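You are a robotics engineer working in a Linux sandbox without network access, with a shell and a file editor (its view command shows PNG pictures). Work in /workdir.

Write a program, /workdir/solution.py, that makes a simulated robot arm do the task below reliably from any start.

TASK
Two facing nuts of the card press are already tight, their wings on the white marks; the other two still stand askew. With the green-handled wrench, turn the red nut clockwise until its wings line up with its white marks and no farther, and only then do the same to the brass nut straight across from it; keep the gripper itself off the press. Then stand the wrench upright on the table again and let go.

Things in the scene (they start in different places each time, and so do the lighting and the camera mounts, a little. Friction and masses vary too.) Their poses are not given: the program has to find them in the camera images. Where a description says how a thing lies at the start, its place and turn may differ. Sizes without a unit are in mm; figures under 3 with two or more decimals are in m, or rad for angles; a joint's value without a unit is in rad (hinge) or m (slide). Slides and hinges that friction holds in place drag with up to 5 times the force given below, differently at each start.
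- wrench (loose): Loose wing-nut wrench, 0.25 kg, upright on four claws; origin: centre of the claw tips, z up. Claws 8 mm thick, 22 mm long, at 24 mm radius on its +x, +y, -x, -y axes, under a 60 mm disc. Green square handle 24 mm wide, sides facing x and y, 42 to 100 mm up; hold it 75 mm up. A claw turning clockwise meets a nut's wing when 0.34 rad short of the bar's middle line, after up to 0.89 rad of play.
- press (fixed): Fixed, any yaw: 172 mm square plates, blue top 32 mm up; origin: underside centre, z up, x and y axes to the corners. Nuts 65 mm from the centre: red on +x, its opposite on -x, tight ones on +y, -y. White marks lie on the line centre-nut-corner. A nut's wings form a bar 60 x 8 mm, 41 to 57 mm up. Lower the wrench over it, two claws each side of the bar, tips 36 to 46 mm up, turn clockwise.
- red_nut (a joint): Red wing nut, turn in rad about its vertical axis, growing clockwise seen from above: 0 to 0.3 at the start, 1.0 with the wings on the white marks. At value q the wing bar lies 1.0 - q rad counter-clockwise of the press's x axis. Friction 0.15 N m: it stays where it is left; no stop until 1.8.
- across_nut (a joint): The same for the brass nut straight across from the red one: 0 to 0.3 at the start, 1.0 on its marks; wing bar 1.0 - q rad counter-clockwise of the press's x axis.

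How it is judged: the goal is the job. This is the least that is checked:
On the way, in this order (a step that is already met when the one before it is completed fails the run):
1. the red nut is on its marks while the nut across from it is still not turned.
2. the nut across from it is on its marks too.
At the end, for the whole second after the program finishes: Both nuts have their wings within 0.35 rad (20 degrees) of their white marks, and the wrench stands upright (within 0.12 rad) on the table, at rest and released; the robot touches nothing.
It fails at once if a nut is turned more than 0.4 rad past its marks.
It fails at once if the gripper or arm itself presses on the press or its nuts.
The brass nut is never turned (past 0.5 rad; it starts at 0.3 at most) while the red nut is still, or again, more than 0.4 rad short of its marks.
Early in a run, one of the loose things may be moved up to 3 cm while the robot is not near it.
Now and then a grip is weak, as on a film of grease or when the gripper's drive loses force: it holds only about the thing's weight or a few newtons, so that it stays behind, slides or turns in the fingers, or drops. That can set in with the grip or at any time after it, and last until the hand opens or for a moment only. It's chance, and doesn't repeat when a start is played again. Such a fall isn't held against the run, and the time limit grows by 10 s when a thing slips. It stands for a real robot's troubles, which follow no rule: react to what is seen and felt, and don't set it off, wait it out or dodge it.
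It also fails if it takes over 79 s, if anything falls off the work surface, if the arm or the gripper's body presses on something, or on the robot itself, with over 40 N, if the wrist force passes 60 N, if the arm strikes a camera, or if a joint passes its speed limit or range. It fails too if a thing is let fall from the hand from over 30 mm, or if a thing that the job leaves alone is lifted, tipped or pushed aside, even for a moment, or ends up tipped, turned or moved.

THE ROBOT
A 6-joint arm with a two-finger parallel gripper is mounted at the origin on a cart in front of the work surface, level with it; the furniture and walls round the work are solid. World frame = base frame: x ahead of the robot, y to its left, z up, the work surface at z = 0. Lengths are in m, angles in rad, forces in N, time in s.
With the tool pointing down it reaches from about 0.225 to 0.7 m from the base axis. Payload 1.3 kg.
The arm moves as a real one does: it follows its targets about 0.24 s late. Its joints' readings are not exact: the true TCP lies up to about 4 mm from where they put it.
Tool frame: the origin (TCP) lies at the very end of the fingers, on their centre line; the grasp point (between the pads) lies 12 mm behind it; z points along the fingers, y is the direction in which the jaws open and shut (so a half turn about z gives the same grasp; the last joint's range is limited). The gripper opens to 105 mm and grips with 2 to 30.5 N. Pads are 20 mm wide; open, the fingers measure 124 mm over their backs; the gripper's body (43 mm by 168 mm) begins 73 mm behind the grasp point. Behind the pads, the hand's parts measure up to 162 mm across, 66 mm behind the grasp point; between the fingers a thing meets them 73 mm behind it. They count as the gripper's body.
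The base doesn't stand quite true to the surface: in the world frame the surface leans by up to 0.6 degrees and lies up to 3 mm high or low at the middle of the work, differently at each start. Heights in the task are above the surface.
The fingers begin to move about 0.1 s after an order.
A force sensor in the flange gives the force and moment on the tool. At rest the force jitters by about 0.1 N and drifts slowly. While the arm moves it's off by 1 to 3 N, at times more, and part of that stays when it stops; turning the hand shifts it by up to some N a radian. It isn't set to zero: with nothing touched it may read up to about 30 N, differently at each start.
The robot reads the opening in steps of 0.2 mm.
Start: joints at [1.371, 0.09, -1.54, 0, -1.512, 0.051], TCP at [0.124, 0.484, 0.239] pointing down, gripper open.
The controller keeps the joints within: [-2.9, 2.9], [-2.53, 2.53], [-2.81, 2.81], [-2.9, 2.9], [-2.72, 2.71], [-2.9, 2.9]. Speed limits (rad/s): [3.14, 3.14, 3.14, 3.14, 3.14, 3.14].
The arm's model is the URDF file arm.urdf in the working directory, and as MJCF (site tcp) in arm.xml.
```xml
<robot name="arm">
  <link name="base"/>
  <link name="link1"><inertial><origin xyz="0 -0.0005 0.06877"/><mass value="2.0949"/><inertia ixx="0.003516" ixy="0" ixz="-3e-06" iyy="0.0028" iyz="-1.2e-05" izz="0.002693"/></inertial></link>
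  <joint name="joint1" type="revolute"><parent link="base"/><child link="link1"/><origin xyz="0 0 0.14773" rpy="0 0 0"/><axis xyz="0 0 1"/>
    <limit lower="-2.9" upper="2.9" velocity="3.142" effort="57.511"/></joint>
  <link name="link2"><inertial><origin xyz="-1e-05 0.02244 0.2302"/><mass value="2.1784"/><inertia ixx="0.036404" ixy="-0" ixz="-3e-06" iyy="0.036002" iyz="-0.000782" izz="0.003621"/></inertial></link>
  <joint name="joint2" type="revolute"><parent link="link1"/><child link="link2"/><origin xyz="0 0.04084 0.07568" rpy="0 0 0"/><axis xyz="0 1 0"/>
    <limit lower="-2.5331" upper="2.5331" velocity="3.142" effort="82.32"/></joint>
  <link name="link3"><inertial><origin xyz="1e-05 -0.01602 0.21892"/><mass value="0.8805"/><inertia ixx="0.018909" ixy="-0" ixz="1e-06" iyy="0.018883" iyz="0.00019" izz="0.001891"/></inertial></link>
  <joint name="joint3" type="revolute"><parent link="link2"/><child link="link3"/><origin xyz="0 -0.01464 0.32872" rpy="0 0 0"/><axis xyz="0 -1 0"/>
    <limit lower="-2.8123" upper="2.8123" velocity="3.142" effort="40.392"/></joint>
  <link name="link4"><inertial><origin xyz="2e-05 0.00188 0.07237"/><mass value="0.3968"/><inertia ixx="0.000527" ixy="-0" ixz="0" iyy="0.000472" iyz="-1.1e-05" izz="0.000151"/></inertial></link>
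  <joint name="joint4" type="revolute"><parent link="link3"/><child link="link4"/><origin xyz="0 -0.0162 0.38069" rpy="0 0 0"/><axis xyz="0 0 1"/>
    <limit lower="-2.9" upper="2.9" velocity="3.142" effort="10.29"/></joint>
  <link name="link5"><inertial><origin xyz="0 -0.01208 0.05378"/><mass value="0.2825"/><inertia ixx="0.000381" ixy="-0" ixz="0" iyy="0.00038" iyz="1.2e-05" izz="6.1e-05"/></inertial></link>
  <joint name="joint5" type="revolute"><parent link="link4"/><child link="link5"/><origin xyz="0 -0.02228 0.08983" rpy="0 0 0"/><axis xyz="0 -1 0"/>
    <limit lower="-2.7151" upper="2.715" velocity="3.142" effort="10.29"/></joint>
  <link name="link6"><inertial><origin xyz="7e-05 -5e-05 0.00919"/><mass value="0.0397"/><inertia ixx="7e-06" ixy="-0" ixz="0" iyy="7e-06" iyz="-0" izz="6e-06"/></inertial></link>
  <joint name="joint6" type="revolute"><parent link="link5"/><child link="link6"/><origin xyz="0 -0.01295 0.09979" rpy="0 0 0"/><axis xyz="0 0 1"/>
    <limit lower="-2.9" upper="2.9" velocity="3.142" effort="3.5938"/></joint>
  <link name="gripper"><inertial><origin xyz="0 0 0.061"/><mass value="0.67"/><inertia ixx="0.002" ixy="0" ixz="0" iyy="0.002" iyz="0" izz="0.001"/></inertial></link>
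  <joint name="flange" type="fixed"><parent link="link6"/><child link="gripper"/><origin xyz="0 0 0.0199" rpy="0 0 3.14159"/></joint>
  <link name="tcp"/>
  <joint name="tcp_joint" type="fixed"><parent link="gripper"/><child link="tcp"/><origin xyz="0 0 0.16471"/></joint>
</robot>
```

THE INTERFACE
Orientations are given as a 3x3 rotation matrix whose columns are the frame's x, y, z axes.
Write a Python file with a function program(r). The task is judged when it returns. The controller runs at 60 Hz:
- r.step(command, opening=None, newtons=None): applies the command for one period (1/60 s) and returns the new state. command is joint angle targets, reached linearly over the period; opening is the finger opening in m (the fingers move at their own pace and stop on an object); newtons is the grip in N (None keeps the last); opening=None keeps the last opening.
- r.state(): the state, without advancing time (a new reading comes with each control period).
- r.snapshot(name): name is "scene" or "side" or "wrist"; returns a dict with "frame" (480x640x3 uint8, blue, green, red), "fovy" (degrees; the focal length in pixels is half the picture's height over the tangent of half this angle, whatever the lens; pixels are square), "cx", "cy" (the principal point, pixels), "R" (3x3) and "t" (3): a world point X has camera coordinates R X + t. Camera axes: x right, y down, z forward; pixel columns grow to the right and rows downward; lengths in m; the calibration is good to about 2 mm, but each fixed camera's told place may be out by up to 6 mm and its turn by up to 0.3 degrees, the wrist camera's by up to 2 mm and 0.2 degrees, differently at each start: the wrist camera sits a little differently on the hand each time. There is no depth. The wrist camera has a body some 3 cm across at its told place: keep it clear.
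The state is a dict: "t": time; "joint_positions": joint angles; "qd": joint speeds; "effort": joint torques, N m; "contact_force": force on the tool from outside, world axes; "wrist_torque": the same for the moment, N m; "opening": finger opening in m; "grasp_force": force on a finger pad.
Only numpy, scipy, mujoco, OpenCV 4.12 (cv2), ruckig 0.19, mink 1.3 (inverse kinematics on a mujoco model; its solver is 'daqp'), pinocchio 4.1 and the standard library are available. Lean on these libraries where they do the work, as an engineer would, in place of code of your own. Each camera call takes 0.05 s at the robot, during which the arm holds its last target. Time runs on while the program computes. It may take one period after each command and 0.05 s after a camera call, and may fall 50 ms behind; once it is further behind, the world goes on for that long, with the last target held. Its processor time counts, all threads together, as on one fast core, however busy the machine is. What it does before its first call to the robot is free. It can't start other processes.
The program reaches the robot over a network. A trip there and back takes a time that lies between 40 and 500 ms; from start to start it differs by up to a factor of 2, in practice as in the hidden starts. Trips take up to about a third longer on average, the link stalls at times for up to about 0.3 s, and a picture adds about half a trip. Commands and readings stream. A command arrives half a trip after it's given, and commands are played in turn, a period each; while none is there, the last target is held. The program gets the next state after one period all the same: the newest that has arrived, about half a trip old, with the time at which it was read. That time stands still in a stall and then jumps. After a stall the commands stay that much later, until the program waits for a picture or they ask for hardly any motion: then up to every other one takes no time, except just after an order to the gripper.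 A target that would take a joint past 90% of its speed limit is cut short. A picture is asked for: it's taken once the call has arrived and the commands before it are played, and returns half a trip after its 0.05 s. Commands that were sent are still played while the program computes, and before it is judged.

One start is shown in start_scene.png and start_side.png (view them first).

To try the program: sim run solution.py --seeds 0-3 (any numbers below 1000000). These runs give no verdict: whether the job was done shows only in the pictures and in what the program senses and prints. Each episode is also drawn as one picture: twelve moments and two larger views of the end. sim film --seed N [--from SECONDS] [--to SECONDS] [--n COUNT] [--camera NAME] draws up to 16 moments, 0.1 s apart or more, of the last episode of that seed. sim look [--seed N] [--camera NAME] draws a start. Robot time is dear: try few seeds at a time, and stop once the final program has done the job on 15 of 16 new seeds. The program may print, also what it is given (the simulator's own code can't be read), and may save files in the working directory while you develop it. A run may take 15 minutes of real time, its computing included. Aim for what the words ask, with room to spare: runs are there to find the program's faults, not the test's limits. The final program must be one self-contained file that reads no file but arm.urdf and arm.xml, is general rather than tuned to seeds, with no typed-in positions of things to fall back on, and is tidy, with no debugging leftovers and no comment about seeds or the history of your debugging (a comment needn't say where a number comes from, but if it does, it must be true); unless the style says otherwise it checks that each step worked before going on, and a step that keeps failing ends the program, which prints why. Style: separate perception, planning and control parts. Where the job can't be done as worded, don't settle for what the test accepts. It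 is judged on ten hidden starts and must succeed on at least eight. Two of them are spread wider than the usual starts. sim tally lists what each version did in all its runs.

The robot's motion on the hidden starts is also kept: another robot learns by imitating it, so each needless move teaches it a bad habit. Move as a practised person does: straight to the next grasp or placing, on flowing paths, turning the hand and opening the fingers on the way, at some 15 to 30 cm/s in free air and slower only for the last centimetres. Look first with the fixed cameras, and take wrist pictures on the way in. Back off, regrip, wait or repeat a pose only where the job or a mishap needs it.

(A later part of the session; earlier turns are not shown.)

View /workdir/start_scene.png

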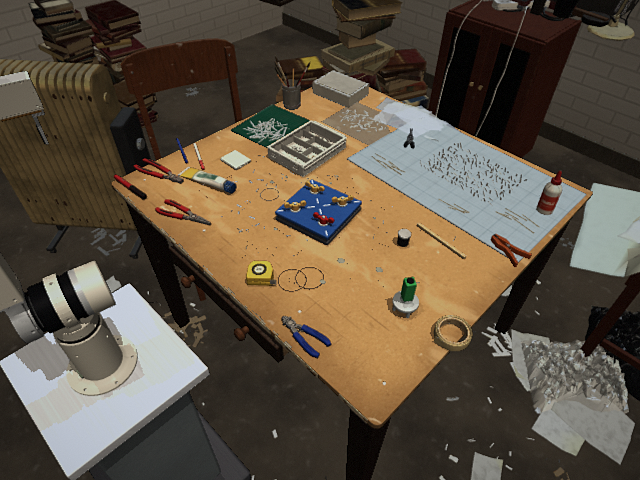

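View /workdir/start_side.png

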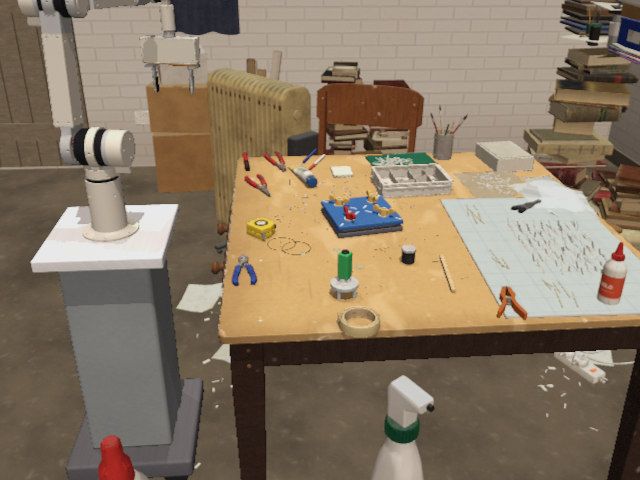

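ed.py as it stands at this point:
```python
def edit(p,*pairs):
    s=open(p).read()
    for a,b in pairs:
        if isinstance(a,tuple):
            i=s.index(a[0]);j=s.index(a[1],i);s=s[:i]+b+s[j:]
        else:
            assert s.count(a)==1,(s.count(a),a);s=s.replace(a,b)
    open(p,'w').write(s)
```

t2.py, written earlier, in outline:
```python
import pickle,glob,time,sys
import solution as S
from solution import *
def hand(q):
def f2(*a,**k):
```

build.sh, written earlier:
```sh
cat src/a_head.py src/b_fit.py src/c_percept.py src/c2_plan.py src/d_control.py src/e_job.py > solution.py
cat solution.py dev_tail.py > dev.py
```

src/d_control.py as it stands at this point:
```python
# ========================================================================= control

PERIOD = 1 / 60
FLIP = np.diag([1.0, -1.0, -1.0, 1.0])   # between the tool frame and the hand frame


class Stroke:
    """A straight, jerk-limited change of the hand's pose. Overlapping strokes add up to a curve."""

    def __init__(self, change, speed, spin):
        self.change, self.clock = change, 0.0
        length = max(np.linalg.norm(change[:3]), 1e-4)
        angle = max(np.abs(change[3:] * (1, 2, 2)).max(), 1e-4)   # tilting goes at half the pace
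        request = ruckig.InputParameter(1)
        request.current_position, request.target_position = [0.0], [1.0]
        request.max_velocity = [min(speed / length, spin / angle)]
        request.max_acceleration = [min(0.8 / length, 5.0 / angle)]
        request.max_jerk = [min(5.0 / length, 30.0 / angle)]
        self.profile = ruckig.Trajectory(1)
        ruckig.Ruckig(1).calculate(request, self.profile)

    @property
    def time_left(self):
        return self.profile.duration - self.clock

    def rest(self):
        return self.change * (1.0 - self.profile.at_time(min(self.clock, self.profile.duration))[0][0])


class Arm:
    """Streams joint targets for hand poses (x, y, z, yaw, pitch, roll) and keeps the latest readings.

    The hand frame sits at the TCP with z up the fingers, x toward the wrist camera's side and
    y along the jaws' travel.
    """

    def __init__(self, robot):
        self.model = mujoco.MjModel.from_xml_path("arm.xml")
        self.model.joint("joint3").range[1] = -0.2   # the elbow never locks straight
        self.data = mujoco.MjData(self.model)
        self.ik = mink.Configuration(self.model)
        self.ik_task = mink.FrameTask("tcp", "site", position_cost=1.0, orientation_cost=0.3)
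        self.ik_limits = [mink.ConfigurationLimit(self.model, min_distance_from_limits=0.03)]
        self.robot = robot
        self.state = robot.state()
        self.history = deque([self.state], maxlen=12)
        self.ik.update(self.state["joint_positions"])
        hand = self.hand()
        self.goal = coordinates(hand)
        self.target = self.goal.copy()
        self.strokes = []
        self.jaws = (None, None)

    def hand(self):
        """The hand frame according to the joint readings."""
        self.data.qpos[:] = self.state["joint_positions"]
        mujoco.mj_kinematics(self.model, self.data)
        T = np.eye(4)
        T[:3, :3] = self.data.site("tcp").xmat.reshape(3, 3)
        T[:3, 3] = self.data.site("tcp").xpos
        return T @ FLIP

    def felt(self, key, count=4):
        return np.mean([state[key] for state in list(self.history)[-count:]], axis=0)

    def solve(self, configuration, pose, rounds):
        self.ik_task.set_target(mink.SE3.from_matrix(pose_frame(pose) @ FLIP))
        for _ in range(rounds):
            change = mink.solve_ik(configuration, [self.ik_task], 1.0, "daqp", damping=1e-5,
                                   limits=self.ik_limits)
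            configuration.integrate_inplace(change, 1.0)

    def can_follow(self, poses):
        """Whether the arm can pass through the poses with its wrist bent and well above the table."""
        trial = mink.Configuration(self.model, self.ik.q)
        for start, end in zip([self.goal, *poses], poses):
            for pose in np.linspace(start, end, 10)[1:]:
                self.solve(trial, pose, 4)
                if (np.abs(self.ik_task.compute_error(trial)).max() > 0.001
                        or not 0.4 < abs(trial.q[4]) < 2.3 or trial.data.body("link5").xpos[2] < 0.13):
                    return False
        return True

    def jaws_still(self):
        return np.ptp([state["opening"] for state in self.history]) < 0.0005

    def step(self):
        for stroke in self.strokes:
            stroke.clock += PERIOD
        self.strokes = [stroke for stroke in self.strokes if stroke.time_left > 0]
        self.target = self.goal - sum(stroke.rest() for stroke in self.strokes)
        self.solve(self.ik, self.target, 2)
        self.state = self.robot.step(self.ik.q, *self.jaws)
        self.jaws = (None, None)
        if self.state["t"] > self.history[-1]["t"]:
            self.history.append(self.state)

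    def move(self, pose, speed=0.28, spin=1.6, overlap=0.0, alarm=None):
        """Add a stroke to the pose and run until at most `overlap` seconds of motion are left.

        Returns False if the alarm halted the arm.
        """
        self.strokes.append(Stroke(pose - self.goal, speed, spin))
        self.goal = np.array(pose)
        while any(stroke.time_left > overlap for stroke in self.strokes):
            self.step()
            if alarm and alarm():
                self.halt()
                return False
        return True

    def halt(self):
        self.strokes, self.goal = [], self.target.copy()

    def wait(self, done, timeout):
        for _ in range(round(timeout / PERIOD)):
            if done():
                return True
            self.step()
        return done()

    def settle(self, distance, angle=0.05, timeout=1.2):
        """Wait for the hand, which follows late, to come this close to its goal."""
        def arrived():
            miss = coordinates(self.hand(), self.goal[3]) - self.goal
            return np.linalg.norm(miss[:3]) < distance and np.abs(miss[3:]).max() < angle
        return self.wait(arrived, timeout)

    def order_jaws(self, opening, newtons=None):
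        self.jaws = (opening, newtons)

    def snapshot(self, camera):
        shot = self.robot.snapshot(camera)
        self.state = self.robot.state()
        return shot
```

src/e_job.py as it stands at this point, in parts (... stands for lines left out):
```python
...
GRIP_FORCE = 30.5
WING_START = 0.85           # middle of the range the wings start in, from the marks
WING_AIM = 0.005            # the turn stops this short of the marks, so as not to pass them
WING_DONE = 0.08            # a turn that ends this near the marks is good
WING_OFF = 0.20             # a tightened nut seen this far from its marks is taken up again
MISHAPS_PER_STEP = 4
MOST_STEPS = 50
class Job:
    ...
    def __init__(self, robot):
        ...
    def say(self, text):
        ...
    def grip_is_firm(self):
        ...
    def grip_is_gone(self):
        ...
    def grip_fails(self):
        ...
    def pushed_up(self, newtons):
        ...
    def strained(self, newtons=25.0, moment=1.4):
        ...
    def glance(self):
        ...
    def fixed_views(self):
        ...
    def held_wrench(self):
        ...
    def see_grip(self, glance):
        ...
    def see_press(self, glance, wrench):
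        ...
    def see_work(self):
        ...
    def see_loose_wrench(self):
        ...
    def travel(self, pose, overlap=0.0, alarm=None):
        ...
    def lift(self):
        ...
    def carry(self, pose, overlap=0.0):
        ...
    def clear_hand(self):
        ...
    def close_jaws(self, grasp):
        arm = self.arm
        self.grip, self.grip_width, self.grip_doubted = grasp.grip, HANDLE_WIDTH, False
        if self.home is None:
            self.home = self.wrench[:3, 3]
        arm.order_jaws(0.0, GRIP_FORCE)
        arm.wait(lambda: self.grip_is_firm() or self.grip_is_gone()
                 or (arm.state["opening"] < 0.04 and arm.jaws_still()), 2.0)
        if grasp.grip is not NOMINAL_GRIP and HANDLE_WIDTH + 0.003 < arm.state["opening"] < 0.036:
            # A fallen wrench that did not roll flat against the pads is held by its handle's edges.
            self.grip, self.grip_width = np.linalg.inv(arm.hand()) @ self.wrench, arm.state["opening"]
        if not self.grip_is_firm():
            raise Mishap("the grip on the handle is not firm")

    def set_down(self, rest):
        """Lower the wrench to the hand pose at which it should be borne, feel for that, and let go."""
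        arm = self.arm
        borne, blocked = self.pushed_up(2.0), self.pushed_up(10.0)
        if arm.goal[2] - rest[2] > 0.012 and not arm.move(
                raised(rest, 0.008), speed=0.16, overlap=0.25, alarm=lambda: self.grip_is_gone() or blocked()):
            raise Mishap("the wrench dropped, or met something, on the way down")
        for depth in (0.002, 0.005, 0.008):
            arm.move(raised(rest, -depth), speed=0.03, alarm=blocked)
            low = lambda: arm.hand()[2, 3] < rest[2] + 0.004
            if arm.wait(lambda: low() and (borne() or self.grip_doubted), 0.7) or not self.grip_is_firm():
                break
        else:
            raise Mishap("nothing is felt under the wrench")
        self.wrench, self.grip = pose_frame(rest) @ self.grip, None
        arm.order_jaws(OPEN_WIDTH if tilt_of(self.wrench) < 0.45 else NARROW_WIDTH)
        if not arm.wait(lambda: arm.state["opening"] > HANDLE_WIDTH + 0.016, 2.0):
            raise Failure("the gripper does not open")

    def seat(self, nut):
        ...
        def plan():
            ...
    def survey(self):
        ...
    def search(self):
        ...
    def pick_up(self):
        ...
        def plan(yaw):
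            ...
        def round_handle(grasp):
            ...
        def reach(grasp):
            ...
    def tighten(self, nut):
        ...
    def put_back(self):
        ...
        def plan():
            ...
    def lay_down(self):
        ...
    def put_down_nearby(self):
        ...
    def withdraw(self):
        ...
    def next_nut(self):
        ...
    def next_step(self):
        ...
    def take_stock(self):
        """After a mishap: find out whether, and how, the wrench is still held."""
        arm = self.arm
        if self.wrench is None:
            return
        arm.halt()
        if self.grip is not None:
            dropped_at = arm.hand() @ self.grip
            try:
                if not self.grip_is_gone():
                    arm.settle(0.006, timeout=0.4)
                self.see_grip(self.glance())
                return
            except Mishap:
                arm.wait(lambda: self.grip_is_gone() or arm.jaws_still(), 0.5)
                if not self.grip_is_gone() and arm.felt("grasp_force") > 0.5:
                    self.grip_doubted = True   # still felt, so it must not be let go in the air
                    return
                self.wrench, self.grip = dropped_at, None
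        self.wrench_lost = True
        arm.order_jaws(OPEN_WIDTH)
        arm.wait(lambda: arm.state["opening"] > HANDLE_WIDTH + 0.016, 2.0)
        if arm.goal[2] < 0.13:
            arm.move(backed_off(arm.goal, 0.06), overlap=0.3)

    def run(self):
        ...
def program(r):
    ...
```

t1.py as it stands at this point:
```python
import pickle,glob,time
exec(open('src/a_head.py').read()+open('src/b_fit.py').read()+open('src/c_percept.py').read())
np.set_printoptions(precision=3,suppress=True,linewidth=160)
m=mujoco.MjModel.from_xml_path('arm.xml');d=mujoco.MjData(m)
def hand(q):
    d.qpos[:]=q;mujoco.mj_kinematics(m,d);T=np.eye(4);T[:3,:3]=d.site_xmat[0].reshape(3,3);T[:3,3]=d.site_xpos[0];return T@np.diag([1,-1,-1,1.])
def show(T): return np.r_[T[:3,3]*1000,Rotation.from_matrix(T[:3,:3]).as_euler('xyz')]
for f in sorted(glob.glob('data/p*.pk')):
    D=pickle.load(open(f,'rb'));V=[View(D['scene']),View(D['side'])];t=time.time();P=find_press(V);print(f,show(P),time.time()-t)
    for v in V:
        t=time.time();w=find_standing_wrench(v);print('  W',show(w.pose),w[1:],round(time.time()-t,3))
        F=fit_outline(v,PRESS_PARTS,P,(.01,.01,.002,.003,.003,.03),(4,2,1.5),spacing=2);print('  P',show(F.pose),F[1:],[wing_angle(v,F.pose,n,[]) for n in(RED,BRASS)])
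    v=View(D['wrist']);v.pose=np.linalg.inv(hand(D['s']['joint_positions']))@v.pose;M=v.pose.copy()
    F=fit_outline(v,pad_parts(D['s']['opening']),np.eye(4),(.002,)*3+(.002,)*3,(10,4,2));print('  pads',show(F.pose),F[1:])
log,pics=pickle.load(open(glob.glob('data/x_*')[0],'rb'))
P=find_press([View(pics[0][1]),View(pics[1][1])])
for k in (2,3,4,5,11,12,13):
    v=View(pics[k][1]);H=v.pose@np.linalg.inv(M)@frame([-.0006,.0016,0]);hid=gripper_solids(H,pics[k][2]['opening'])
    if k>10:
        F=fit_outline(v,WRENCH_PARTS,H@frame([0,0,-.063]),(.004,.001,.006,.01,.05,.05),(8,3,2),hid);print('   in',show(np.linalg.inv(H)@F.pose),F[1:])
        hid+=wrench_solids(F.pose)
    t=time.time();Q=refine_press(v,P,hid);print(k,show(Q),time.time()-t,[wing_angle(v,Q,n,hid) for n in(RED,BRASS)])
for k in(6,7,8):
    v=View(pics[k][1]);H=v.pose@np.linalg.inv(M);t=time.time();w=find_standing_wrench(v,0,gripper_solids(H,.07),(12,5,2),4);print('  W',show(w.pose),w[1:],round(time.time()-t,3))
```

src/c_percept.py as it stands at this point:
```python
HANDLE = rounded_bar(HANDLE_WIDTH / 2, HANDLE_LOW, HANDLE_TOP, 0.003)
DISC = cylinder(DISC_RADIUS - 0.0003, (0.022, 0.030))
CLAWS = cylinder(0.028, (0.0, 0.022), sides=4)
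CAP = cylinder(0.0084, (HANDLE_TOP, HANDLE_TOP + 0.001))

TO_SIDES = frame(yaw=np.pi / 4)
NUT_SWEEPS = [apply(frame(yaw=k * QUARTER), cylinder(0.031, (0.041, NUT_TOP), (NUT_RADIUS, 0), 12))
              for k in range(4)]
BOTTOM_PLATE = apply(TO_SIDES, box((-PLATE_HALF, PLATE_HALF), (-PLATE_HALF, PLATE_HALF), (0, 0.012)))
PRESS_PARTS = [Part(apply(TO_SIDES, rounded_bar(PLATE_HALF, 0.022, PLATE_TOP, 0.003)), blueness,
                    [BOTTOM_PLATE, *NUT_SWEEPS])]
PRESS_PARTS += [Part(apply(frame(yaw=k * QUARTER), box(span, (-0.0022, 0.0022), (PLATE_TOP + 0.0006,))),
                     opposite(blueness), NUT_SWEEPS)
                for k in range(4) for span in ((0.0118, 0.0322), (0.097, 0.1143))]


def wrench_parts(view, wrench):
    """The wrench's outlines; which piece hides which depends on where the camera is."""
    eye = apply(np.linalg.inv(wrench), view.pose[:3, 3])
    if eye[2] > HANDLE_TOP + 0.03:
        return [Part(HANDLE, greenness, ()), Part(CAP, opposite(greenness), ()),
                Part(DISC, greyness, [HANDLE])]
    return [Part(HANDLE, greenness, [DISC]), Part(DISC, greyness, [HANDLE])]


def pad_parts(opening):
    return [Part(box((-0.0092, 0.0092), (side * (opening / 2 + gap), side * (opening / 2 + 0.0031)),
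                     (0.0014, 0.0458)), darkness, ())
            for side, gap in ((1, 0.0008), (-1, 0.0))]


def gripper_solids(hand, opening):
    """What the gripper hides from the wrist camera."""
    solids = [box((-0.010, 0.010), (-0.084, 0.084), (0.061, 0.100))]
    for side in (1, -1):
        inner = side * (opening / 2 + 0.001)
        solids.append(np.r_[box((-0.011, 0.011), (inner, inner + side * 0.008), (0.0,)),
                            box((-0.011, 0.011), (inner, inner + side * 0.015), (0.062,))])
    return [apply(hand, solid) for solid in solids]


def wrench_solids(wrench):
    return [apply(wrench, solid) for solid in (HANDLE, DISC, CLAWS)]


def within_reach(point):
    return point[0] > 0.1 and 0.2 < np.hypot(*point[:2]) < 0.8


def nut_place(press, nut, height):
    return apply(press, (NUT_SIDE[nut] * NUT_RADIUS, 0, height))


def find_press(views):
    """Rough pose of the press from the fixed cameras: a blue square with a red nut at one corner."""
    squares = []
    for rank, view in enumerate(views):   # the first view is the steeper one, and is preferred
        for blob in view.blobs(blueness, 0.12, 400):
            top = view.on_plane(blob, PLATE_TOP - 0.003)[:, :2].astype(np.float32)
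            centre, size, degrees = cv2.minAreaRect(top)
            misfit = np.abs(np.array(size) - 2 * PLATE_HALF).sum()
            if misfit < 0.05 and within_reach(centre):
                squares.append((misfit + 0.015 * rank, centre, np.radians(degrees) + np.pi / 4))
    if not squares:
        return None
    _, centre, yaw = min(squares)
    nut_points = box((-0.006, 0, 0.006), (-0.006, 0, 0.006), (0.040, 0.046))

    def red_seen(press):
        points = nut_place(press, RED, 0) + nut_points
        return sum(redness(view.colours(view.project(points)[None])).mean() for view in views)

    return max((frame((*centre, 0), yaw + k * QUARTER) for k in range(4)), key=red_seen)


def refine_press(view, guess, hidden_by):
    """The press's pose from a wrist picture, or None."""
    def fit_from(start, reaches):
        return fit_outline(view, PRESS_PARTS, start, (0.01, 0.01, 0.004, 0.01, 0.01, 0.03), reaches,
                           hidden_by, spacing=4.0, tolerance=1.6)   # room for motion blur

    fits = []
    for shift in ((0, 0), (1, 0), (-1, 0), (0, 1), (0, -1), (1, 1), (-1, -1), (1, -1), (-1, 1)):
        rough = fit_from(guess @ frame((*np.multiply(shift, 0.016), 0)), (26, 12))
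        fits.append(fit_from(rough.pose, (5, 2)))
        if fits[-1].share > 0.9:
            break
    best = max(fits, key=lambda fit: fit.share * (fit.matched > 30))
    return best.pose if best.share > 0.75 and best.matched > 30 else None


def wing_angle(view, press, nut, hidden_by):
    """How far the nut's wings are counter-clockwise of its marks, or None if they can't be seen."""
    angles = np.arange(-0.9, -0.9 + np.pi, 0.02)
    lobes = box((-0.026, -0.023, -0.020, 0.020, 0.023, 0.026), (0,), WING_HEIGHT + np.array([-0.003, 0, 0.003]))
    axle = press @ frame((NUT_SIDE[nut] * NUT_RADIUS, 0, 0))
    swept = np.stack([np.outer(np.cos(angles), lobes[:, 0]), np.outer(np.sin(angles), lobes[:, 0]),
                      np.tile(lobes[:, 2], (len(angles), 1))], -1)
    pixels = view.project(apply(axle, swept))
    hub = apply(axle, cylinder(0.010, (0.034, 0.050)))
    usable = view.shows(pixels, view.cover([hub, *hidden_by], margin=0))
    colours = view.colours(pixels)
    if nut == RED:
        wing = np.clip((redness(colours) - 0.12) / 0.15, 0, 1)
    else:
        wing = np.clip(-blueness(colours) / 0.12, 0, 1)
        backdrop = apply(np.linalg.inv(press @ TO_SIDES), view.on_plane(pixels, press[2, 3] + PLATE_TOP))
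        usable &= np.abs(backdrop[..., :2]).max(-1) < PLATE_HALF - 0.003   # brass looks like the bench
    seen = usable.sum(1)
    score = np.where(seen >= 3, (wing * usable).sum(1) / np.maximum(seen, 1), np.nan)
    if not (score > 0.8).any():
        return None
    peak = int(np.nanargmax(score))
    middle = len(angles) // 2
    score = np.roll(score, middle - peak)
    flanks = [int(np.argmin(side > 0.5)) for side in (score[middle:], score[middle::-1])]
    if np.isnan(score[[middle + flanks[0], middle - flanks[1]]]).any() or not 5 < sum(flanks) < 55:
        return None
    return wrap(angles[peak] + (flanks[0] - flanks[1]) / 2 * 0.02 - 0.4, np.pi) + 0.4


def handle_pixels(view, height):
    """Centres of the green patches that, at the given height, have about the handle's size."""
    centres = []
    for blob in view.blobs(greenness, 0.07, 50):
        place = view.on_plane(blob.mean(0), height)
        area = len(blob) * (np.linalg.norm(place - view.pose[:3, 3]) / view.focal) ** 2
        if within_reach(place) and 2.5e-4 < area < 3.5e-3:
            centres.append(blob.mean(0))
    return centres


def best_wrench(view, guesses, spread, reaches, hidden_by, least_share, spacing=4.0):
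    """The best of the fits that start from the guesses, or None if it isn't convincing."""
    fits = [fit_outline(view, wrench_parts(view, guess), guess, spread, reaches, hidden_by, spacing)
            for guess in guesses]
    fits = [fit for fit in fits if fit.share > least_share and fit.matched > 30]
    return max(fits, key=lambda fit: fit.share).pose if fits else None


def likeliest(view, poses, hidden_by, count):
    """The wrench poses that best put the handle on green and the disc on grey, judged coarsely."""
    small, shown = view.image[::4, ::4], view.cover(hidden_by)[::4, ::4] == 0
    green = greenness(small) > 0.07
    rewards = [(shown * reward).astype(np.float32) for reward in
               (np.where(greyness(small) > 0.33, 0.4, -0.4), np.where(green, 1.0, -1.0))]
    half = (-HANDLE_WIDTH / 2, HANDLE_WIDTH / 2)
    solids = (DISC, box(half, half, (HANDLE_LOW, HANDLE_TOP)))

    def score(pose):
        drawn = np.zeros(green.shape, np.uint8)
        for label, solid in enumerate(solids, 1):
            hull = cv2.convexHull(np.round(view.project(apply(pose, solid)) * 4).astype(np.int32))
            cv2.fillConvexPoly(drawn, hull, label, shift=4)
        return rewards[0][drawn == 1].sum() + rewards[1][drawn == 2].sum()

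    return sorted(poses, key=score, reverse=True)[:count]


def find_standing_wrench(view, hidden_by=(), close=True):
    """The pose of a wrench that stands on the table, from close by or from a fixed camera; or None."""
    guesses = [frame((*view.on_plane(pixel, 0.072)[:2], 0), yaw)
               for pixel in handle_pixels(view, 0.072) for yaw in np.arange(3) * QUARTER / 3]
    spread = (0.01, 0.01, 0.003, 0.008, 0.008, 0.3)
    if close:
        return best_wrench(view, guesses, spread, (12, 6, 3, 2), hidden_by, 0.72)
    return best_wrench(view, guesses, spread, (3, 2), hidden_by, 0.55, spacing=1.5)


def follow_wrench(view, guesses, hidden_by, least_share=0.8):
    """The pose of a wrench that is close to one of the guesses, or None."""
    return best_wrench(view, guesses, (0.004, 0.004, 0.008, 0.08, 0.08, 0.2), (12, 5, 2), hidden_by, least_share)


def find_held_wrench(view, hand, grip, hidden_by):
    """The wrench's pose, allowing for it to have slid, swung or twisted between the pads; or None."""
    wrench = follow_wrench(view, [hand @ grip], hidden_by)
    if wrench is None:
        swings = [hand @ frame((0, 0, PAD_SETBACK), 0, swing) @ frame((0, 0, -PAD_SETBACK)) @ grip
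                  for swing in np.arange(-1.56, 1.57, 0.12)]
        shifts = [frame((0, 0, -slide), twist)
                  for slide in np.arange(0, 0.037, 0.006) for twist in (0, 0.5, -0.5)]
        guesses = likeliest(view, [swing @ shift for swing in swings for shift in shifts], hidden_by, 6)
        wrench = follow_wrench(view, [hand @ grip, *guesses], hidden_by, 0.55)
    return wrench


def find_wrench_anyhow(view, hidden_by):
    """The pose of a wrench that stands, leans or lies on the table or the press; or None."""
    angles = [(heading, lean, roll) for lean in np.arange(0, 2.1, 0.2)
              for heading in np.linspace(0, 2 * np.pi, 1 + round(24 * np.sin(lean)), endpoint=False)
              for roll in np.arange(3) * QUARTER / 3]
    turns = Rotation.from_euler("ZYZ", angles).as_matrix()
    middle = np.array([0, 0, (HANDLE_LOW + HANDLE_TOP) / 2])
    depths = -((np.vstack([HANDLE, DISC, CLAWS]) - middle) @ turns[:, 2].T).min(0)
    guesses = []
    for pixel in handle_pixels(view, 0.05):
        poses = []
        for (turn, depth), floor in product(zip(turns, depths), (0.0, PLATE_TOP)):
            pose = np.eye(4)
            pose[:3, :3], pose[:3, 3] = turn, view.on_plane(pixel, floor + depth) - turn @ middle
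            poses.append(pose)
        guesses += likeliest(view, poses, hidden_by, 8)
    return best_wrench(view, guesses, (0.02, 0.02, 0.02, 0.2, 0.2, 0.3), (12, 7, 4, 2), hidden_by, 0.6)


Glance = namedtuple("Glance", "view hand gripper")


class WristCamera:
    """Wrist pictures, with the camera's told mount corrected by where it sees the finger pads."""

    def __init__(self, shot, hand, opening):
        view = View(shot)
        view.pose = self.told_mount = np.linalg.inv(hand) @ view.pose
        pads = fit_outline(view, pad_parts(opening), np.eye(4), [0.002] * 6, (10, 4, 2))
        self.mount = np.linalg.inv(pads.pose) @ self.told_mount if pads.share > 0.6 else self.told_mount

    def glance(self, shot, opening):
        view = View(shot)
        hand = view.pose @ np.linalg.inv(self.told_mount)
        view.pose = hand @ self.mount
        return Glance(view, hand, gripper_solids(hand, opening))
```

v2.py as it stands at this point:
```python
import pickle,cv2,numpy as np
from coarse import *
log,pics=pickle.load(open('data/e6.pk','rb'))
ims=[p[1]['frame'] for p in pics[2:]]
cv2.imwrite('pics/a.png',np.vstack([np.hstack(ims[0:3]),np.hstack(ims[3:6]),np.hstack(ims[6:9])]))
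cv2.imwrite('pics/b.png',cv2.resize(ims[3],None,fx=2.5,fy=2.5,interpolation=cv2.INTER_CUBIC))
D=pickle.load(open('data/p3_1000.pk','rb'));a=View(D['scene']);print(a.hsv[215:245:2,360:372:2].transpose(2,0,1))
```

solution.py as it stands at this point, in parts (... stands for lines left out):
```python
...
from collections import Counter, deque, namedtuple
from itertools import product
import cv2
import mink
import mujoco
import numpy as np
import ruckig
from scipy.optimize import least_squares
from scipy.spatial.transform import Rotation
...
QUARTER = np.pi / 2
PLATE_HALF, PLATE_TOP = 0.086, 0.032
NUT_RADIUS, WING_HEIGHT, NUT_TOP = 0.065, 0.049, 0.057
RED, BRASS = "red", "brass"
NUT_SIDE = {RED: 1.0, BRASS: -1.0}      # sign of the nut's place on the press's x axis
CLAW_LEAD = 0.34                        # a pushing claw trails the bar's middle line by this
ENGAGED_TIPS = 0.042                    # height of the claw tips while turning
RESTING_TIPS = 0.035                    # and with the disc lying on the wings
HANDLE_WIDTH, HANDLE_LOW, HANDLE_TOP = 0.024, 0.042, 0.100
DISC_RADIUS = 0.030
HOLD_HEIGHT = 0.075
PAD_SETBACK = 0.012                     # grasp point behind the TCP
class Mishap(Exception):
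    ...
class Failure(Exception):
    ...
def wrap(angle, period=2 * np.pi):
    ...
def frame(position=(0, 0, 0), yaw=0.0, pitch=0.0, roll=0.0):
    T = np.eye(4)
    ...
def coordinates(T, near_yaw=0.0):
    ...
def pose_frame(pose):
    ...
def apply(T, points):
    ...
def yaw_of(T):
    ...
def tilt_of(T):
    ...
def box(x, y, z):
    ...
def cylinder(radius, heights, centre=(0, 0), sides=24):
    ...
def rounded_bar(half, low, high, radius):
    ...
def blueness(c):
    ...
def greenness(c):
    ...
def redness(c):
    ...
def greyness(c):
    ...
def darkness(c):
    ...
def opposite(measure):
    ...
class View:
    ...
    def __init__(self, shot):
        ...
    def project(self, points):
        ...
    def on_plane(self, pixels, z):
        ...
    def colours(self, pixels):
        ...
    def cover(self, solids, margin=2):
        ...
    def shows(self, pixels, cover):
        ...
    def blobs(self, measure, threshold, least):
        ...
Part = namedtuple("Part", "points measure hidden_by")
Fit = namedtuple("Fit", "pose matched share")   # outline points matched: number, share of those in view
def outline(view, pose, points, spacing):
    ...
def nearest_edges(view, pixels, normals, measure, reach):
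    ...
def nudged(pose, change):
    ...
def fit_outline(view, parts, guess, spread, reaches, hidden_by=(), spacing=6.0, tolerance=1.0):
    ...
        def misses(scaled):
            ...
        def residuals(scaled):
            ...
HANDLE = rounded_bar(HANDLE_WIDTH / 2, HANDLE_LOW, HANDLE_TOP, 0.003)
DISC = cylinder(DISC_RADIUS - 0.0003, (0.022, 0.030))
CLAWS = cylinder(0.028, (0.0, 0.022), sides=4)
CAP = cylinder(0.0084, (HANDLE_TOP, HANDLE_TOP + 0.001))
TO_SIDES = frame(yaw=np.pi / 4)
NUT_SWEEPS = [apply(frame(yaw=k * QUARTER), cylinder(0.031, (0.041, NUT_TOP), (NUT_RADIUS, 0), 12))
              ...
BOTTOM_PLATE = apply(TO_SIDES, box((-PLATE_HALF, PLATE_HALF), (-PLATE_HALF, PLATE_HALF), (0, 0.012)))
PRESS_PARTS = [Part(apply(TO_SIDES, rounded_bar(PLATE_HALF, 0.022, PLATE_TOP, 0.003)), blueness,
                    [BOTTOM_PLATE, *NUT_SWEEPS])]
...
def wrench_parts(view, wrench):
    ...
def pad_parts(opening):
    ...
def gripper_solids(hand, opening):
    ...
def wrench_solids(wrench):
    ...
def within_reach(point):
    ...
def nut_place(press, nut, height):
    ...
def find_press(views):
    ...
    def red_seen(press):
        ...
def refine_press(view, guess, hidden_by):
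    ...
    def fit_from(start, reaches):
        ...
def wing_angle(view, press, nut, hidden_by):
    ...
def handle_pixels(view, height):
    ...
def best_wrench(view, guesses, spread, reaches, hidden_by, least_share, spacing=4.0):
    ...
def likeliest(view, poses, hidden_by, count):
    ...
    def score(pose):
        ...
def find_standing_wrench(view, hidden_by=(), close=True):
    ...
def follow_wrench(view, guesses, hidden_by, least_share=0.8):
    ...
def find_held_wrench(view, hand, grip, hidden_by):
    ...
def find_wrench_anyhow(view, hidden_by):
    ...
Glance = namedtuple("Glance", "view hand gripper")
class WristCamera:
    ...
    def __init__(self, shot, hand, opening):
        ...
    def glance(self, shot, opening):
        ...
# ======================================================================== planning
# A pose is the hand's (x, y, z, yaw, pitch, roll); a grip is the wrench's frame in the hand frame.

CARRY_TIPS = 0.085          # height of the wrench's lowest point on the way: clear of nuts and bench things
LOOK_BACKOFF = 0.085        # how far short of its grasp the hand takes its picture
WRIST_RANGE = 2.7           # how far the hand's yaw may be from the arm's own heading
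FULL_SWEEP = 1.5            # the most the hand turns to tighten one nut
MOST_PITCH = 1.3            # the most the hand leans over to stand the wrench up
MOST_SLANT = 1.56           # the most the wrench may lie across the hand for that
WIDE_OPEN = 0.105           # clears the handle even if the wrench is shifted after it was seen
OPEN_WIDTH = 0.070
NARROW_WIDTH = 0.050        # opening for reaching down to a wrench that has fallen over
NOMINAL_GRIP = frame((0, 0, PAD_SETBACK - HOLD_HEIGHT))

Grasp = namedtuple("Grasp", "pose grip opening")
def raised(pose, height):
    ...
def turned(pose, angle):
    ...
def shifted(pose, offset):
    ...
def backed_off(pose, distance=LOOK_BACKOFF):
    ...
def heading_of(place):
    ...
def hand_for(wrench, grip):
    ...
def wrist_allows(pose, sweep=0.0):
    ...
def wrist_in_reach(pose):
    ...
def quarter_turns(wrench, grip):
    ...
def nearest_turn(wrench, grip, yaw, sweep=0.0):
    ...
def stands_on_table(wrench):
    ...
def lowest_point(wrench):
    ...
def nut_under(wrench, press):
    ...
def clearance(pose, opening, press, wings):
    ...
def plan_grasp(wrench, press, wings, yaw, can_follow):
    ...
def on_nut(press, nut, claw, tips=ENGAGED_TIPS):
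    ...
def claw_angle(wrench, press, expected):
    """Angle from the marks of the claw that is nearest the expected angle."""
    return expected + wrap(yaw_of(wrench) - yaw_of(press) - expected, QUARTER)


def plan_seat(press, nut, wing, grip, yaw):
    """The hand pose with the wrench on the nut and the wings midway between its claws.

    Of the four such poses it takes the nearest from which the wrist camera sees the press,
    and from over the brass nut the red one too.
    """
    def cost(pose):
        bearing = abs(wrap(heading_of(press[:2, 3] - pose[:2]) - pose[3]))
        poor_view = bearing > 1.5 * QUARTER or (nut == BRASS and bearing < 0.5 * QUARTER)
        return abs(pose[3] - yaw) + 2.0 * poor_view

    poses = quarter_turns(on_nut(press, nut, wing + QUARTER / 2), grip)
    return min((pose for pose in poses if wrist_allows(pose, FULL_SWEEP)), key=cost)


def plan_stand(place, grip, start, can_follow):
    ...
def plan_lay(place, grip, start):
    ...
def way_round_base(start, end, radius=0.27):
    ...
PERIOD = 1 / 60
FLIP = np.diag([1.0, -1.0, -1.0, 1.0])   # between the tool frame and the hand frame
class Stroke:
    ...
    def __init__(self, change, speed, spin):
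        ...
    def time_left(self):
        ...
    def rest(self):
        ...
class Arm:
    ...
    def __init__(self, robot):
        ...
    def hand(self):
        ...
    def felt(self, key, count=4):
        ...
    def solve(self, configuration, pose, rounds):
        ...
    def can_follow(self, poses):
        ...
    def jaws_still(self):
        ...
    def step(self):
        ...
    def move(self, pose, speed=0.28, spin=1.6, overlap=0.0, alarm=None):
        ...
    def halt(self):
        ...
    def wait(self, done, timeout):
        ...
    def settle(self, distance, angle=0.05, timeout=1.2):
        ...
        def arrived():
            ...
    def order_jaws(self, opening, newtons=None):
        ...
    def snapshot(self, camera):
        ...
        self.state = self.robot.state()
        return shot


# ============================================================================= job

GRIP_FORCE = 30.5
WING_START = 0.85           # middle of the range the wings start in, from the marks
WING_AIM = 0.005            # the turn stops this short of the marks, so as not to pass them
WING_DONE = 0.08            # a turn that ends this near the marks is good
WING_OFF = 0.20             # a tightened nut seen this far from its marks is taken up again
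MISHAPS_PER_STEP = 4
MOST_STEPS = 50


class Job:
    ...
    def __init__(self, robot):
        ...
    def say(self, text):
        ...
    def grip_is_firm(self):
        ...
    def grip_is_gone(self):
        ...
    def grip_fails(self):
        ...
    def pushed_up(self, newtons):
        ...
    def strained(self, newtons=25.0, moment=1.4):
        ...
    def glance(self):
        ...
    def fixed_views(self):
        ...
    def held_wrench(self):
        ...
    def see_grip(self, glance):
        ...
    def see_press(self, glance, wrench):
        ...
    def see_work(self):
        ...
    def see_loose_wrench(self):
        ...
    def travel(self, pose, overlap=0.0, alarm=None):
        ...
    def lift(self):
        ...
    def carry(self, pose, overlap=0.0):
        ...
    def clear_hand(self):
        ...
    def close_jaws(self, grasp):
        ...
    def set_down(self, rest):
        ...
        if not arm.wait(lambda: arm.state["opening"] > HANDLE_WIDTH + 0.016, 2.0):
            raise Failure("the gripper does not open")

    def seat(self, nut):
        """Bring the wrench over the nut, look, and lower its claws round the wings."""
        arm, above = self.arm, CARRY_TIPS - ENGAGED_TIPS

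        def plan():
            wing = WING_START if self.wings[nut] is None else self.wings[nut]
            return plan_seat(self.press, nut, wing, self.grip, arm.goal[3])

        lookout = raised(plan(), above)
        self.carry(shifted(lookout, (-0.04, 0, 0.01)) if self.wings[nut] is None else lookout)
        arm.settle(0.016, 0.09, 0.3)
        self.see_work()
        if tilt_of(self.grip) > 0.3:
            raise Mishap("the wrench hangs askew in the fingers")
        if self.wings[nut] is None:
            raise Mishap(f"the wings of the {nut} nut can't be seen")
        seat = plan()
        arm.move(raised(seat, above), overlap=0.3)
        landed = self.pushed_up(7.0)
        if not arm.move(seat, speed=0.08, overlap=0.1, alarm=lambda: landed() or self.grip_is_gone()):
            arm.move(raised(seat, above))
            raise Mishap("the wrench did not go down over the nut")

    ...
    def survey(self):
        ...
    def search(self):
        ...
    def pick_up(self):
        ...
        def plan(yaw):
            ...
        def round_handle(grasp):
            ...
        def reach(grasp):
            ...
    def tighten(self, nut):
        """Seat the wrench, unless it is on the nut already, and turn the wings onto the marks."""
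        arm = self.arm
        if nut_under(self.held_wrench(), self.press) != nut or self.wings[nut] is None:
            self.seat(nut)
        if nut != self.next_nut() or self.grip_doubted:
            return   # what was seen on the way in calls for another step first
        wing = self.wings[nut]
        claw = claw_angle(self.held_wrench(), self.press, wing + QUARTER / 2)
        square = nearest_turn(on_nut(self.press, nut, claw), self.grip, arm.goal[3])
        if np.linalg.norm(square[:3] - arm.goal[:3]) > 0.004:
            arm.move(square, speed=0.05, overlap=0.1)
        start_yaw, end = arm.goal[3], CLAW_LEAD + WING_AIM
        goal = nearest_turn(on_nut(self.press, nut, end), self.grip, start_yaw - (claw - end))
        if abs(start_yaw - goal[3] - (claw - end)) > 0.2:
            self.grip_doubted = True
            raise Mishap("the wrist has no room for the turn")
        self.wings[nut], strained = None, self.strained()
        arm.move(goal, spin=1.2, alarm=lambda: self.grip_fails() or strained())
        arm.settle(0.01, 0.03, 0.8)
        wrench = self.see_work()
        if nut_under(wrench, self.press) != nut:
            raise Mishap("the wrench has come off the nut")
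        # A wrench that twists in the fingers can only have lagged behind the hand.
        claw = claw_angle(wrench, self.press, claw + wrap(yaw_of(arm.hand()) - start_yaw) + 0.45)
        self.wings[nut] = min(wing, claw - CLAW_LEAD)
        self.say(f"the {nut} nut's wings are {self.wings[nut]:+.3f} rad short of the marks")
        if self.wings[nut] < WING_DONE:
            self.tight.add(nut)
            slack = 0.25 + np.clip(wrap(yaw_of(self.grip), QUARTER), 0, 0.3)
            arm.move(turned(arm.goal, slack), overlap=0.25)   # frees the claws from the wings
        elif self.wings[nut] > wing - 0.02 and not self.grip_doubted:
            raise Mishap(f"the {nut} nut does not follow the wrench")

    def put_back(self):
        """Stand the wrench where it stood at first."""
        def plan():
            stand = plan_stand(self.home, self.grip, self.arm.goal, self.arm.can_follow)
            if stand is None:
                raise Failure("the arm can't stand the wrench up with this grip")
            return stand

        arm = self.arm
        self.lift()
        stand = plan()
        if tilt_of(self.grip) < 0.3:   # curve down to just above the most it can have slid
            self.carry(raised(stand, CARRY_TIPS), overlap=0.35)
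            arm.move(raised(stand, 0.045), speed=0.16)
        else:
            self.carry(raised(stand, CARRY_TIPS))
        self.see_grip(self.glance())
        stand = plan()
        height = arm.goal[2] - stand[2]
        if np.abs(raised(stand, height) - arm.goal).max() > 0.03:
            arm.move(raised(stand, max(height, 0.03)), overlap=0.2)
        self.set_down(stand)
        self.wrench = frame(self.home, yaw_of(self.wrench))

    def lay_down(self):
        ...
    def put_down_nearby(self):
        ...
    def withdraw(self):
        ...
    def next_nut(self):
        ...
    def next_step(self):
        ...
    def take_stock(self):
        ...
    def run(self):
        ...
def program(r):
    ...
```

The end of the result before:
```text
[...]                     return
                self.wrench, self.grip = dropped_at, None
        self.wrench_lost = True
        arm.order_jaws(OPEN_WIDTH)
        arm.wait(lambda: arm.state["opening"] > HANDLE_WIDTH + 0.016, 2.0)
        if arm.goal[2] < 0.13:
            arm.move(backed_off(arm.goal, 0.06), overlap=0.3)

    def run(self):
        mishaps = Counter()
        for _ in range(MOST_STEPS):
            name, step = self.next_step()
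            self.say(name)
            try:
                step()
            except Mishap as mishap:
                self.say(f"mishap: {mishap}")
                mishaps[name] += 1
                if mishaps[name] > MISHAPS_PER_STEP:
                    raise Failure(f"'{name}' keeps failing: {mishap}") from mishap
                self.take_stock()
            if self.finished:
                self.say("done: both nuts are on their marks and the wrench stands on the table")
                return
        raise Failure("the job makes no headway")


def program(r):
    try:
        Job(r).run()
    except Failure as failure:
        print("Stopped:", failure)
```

```bash
cd /workdir; python - <<'E'
from ed import edit
edit('src/d_control.py',
("    def __init__(self, change, speed, spin):","    def __init__(self, change, speed, spin, briskness=1.0):"),
("[min(0.8 / length, 5.0 / angle)]","[briskness * min(0.8 / length, 5.0 / angle)]"),
("[min(5.0 / length, 30.0 / angle)]","[briskness ** 2 * min(5.0 / length, 30.0 / angle)]"),
('''        self.strokes, self.goal = [], self.target.copy()
''','''        """Drop the strokes under way. A descent is taken back to where the lagging hand is now."""
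        self.strokes, self.goal = [], self.target.copy()
        rise = self.hand()[2, 3] - self.goal[2]
        if rise > 0.006:
            self.goal[2] += rise
            self.strokes.append(Stroke(self.goal - self.target, 0.3, 1.0, briskness=4.0))
'''),
("self.order" if False else "        self.state = self.robot.state()\n        return shot","        self.state = self.robot.state()\n        self.history.append(self.state)\n        return shot"))
edit('src/e_job.py',
("        arm.halt()\n        if self.grip is not None:","        if self.grip is not None:"),
('arm.felt("grasp_force") > 0.5','arm.state["grasp_force"] > 0.5'),
("            self.home = self.wrench[:3, 3]\n","            self.home = self.wrench[:3, 3] * (1, 1, stands_on_table(self.wrench))\n"),
('''        for depth in (0.002, 0.005, 0.008):
            arm.move(raised(rest, -depth), speed=0.03, alarm=blocked)
            low = lambda: arm.hand()[2, 3] < rest[2] + 0.004
            if arm.wait(lambda: low() and (borne() or self.grip_doubted), 0.7) or not self.grip_is_firm():
''','''
        def is_down():
            return arm.hand()[2, 3] < rest[2] + 0.004 and (borne() or self.grip_doubted)

        for depth in (0.002, 0.005, 0.008):
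            arm.move(raised(rest, -depth), speed=0.03, alarm=blocked)
            if arm.wait(is_down, 0.7) or not self.grip_is_firm():
'''))
edit('src/c_percept.py',("        for blob in view.blobs(blueness, 0.12, 400):","        for blob in view.blobs(blueness, 0.10, 400) + view.blobs(blueness, 0.19, 400):"))
E
sh build.sh; cat > t7.py <<'E'
from t2 import *
from multiprocessing import Pool
def one(f):
    log,pics=pickle.load(open(f,'rb'));out=[]
    if len(pics)<11 or len(pics)>13: return out
    ref=None
    for name,gain in(('id',(1,1,1)),('warm',(.85,1,1.12)),('cool',(1.15,1,.87)),('dark',(.5,.5,.5)),('bright',(1.35,1.35,1.35)),('green',(1,1.08,1)),('mag',(1,.92,1))):
        S_=[dict(p[1],frame=np.clip(p[1]['frame']*np.array(gain),0,255).astype(np.uint8)) for p in pics[:7]]
        cam=WristCamera(S_[0],hand(pics[0][2]['joint_positions']),.105);V=[View(s) for s in S_[1:3]];P=find_press(V);bad=[]
        if cam.mount is cam.told_mount: bad.append('pads')
        if P is None: out.append((f,name,'press'));continue
        if all(find_standing_wrench(v,close=False) is None for v in V): bad.append('far')
        g=cam.glance(S_[3],pics[3][2]['opening']);W=find_standing_wrench(g.view,g.gripper)
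        if W is None: bad.append('near')
        k=4 if pics[4][2]['opening']<.03 else 5
        g=cam.glance(S_[k],.024);H=find_held_wrench(g.view,g.hand,NOMINAL_GRIP,g.gripper)
        if H is None: bad.append('held')
        else:
            hid=g.gripper+wrench_solids(H);Q=refine_press(g.view,P,hid)
            if Q is None: bad.append('refine')
            elif W is not None:
                v=np.r_[W[:3,3],H[:3,3],Q[:3,3],np.array([wing_angle(g.view,Q,n,hid) for n in(RED,BRASS)],float)/50]
                if ref is None: ref=v
                if np.nanmax(abs(v-ref))>.0015: bad.append((v-ref)*1000)
        if bad: out.append((f,name,bad))
    return out+[(f,'ok')]
if __name__=='__main__':
    R=sum(Pool(4).map(one,sorted(glob.glob('data/r_*'))),[]);print(sum(len(r)==2 for r in R))
    for r in R:
        if len(r)>2:print(r)
    log,pics=pickle.load(open('data/r_215805_2231.pk','rb'));t=np.array([l[2]['t'] for l in log]);_,i=np.unique(t,return_index=True);t=t[i]
    C=np.array([coordinates(hand(log[j][2]['joint_positions'])) for j in i]);C[:,3]=np.unwrap(C[:,3]);T=np.arange(0,22.3,.05);C=np.stack([np.interp(T,t,c) for c in C.T],1)
    v=np.linalg.norm(np.diff(C[:,:3],axis=0),axis=1)/.05;w=abs(np.diff(C[:,3]))/.05;im=np.full((400,1600,3),255,np.uint8)
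    for y,c in((v*1000,(255,0,0)),(w*150,(0,0,255)),(C[1:,2]*1500,(0,150,0))):cv2.polylines(im,[np.c_[T[1:]*70,390-y].astype(np.int32)],False,c)
    for s in range(23):cv2.putText(im,str(s),(s*70,12),0,.4,(0,0,0))
    cv2.imwrite('pics/a.png',im)
E
python t7.py
```

View /workdir/pics/a.png

```text
11
('data/r_215090_1573.pk', 'mag', [array([ 0.009, -0.037, -0.007,  0.007,  0.006, -0.026,  0.005, -0.002, -0.017,  2.8  ,  0.   ])])
('data/r_215402_1925.pk', 'cool', [array([-0.25 ,  0.755,  2.452, -0.017,  0.024,  0.021,  0.011,  0.001, -0.007,  0.   , -0.2  ])])
```

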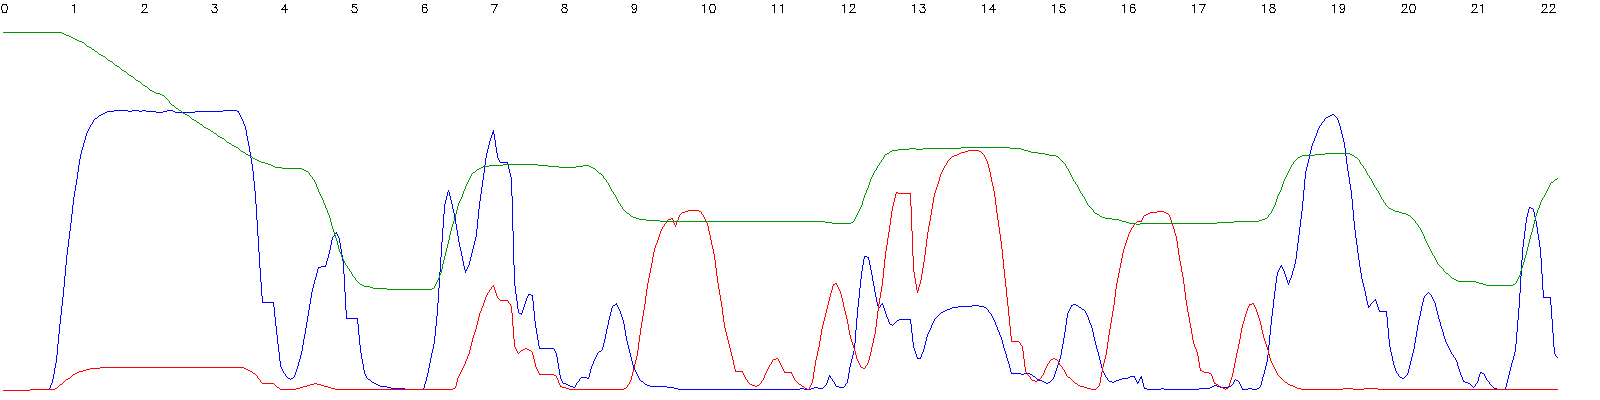

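```bash
cd /workdir; python - <<'E'
from ed import edit
edit('src/c2_plan.py',
('''    Of the four such poses it takes the nearest from which the wrist camera sees the press,
    and from over the brass nut the red one too.
''','''    Of the four such poses it takes the one with the least turning, now and on to the next nut,
    from which the wrist camera sees the press, and from over the brass nut the red one too.
'''),
('''        return abs(pose[3] - yaw) + 2.0 * poor_view
''','''        turning = abs(pose[3] - yaw)
        if nut == RED:
            after = pose[3] - (wing + QUARTER / 2 - CLAW_LEAD) + SLACK
            turning += abs(plan_seat(press, BRASS, WING_START, grip, after)[3] - after)
        return turning + 2.0 * poor_view
'''),
("MOST_PITCH = ","WING_START = 0.85           # middle of the range the wings start in, from the marks\nSLACK = 0.25                # the turn back that frees the claws from the wings\nMOST_PITCH = "))
edit('src/e_job.py',
("WING_START = 0.85           # middle of the range the wings start in, from the marks\n",""),
('''            slack = 0.25 + np.clip(wrap(yaw_of(self.grip), QUARTER), 0, 0.3)
            arm.move(turned(arm.goal, slack), overlap=0.25)   # frees the claws from the wings
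''','''            twist = np.clip(wrap(yaw_of(self.grip), QUARTER), 0, 0.3)
            arm.move(turned(arm.goal, SLACK + twist), overlap=0.25)
'''),
(('''
        def plan():
            wing = WING_START''',"        arm.settle(0.016"),'''        known = self.wings[nut] is not None
        wing = self.wings[nut] if known else WING_START
        lookout = raised(plan_seat(self.press, nut, wing, self.grip, arm.goal[3]), above)
        self.carry(lookout if known else shifted(lookout, (-0.04, 0, 0.01)))
'''),
("        seat = plan()\n",'''        claw = self.wings[nut] + QUARTER / 2
        seat = nearest_turn(on_nut(self.press, nut, claw), self.grip, arm.goal[3], sweep=claw - CLAW_LEAD)
'''))
E
sh build.sh; python - <<'E'
import ast,re
s=open('solution.py').read();t=ast.parse(s)
names=[n.name for n in ast.walk(t) if isinstance(n,(ast.FunctionDef,ast.ClassDef))]+[a.asname or a.name for n in ast.walk(t) if isinstance(n,(ast.Import,ast.ImportFrom)) for a in n.names]+re.findall(r'\b[A-Z_]{3,}\b',s)
print({n for n in names if len(re.findall(r'\b'+n+r'\b',s))<2}); print(max(map(len,s.splitlines())))
E
sim run solution.py --seeds 100-107 | grep -v "look over\|withdraw\|drawn"
```

```text
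{'ZYZ', 'INTER_LINEAR', 'BORDER_REPLICATE', 'BGR', 'program'}
119
seed 100: ran (22.07 s, 0.11 s of it while the program computed)
  peaks (forces smoothed over 0.04 s; joint_speed as a share of its limit): {'wrist_N': 5.62, 'joint_speed': 0.5}
  printed:
      0.4 s  pick up the wrench
      6.2 s  tighten the red nut
     11.2 s  the red nut's wings are +0.031 rad short of the marks
     11.6 s  tighten the brass nut
     16.0 s  the brass nut's wings are +0.031 rad short of the marks
     16.4 s  stand the wrench on the table
     20.7 s  done: both nuts are on their marks and the wrench stands on the table
seed 101: ran (22.68 s, 0.1 s of it while the program computed)
  peaks (forces smoothed over 0.04 s; joint_speed as a share of its limit): {'wrist_N': 3.9, 'joint_speed': 0.55}
  printed:
      0.3 s  pick up the wrench
      5.7 s  tighten the red nut
      7.8 s  mishap: the grip failed, or the wrench met something, on the way
      8.2 s  tighten the red nut
     11.6 s  the red nut's wings are +0.025 rad short of the marks
     12.0 s  tighten the brass nut
     13.4 s  mishap: the grip failed, or the wrench met something, on the way
     13.8 s  tighten the brass nut
     16.6 s  the brass nut's wings are +0.029 rad short of the marks
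     17.0 s  stand the wrench on the table
     21.3 s  done: both nuts are on their marks and the wrench stands on the table
seed 102: ran (26.14 s, 0.21 s of it while the program computed)
  peaks (forces smoothed over 0.04 s; joint_speed as a share of its limit): {'wrist_N': 4.04, 'joint_speed': 0.39}
  printed:
      0.4 s  pick up the wrench
      6.3 s  tighten the red nut
      6.5 s  mishap: the grip failed in lifting
      6.7 s  the grip is weak, or the wrench has moved in the fingers
      6.7 s  put the wrench down to take it anew
      7.4 s  pick up the wrench
      8.4 s  tighten the red nut
     13.9 s  the red nut's wings are +0.026 rad short of the marks
     14.3 s  tighten the brass nut
     18.8 s  the brass nut's wings are +0.033 rad short of the marks
     19.2 s  stand the wrench on the table
     24.8 s  done: both nuts are on their marks and the wrench stands on the table
seed 103: ran (24.17 s, 0.16 s of it while the program computed)
  peaks (forces smoothed over 0.04 s; joint_speed as a share of its limit): {'wrist_N': 4.3, 'joint_speed': 0.58}
  printed:
      0.4 s  pick up the wrench
      6.7 s  tighten the red nut
     12.3 s  the red nut's wings are +0.035 rad short of the marks
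     12.8 s  tighten the brass nut
     17.2 s  the brass nut's wings are +0.030 rad short of the marks
     17.6 s  stand the wrench on the table
     22.8 s  done: both nuts are on their marks and the wrench stands on the table
seed 104: ran (21.85 s, 0.33 s of it while the program computed)
  peaks (forces smoothed over 0.04 s; joint_speed as a share of its limit): {'wrist_N': 4.04, 'joint_speed': 0.38}
  printed:
      0.3 s  pick up the wrench
      5.8 s  tighten the red nut
     10.7 s  the red nut's wings are +0.033 rad short of the marks
     11.1 s  tighten the brass nut
     15.1 s  the brass nut's wings are +0.034 rad short of the marks
     15.5 s  stand the wrench on the table
     20.5 s  done: both nuts are on their marks and the wrench stands on the table
seed 105: ran (22.96 s, 0.2 s of it while the program computed)
  peaks (forces smoothed over 0.04 s; joint_speed as a share of its limit): {'wrist_N': 3.86, 'joint_speed': 0.44}
  printed:
      0.3 s  pick up the wrench
      6.2 s  tighten the red nut
     11.6 s  the red nut's wings are +0.013 rad short of the marks
     12.0 s  tighten the brass nut
     16.2 s  the brass nut's wings are +0.036 rad short of the marks
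     16.6 s  stand the wrench on the table
     21.6 s  done: both nuts are on their marks and the wrench stands on the table
seed 106: ran (23.22 s, 0.21 s of it while the program computed)
  peaks (forces smoothed over 0.04 s; joint_speed as a share of its limit): {'wrist_N': 6.08, 'joint_speed': 0.43}
  printed:
      0.4 s  pick up the wrench
      6.1 s  tighten the red nut
     11.4 s  the red nut's wings are +0.025 rad short of the marks
     11.8 s  tighten the brass nut
     16.2 s  the brass nut's wings are +0.029 rad short of the marks
     16.6 s  stand the wrench on the table
     21.8 s  done: both nuts are on their marks and the wrench stands on the table
seed 107: ran (23.11 s, 0.18 s of it while the program computed)
  peaks (forces smoothed over 0.04 s; joint_speed as a share of its limit): {'wrist_N': 5.24, 'joint_speed': 0.57}
  printed:
      0.4 s  pick up the wrench
      6.5 s  tighten the red nut
     11.9 s  the red nut's wings are +0.027 rad short of the marks
     12.3 s  tighten the brass nut
     16.7 s  the brass nut's wings are +0.029 rad short of the marks
     17.1 s  stand the wrench on the table
     21.8 s  done: both nuts are on their marks and the wrench stands on the table
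8 run
```

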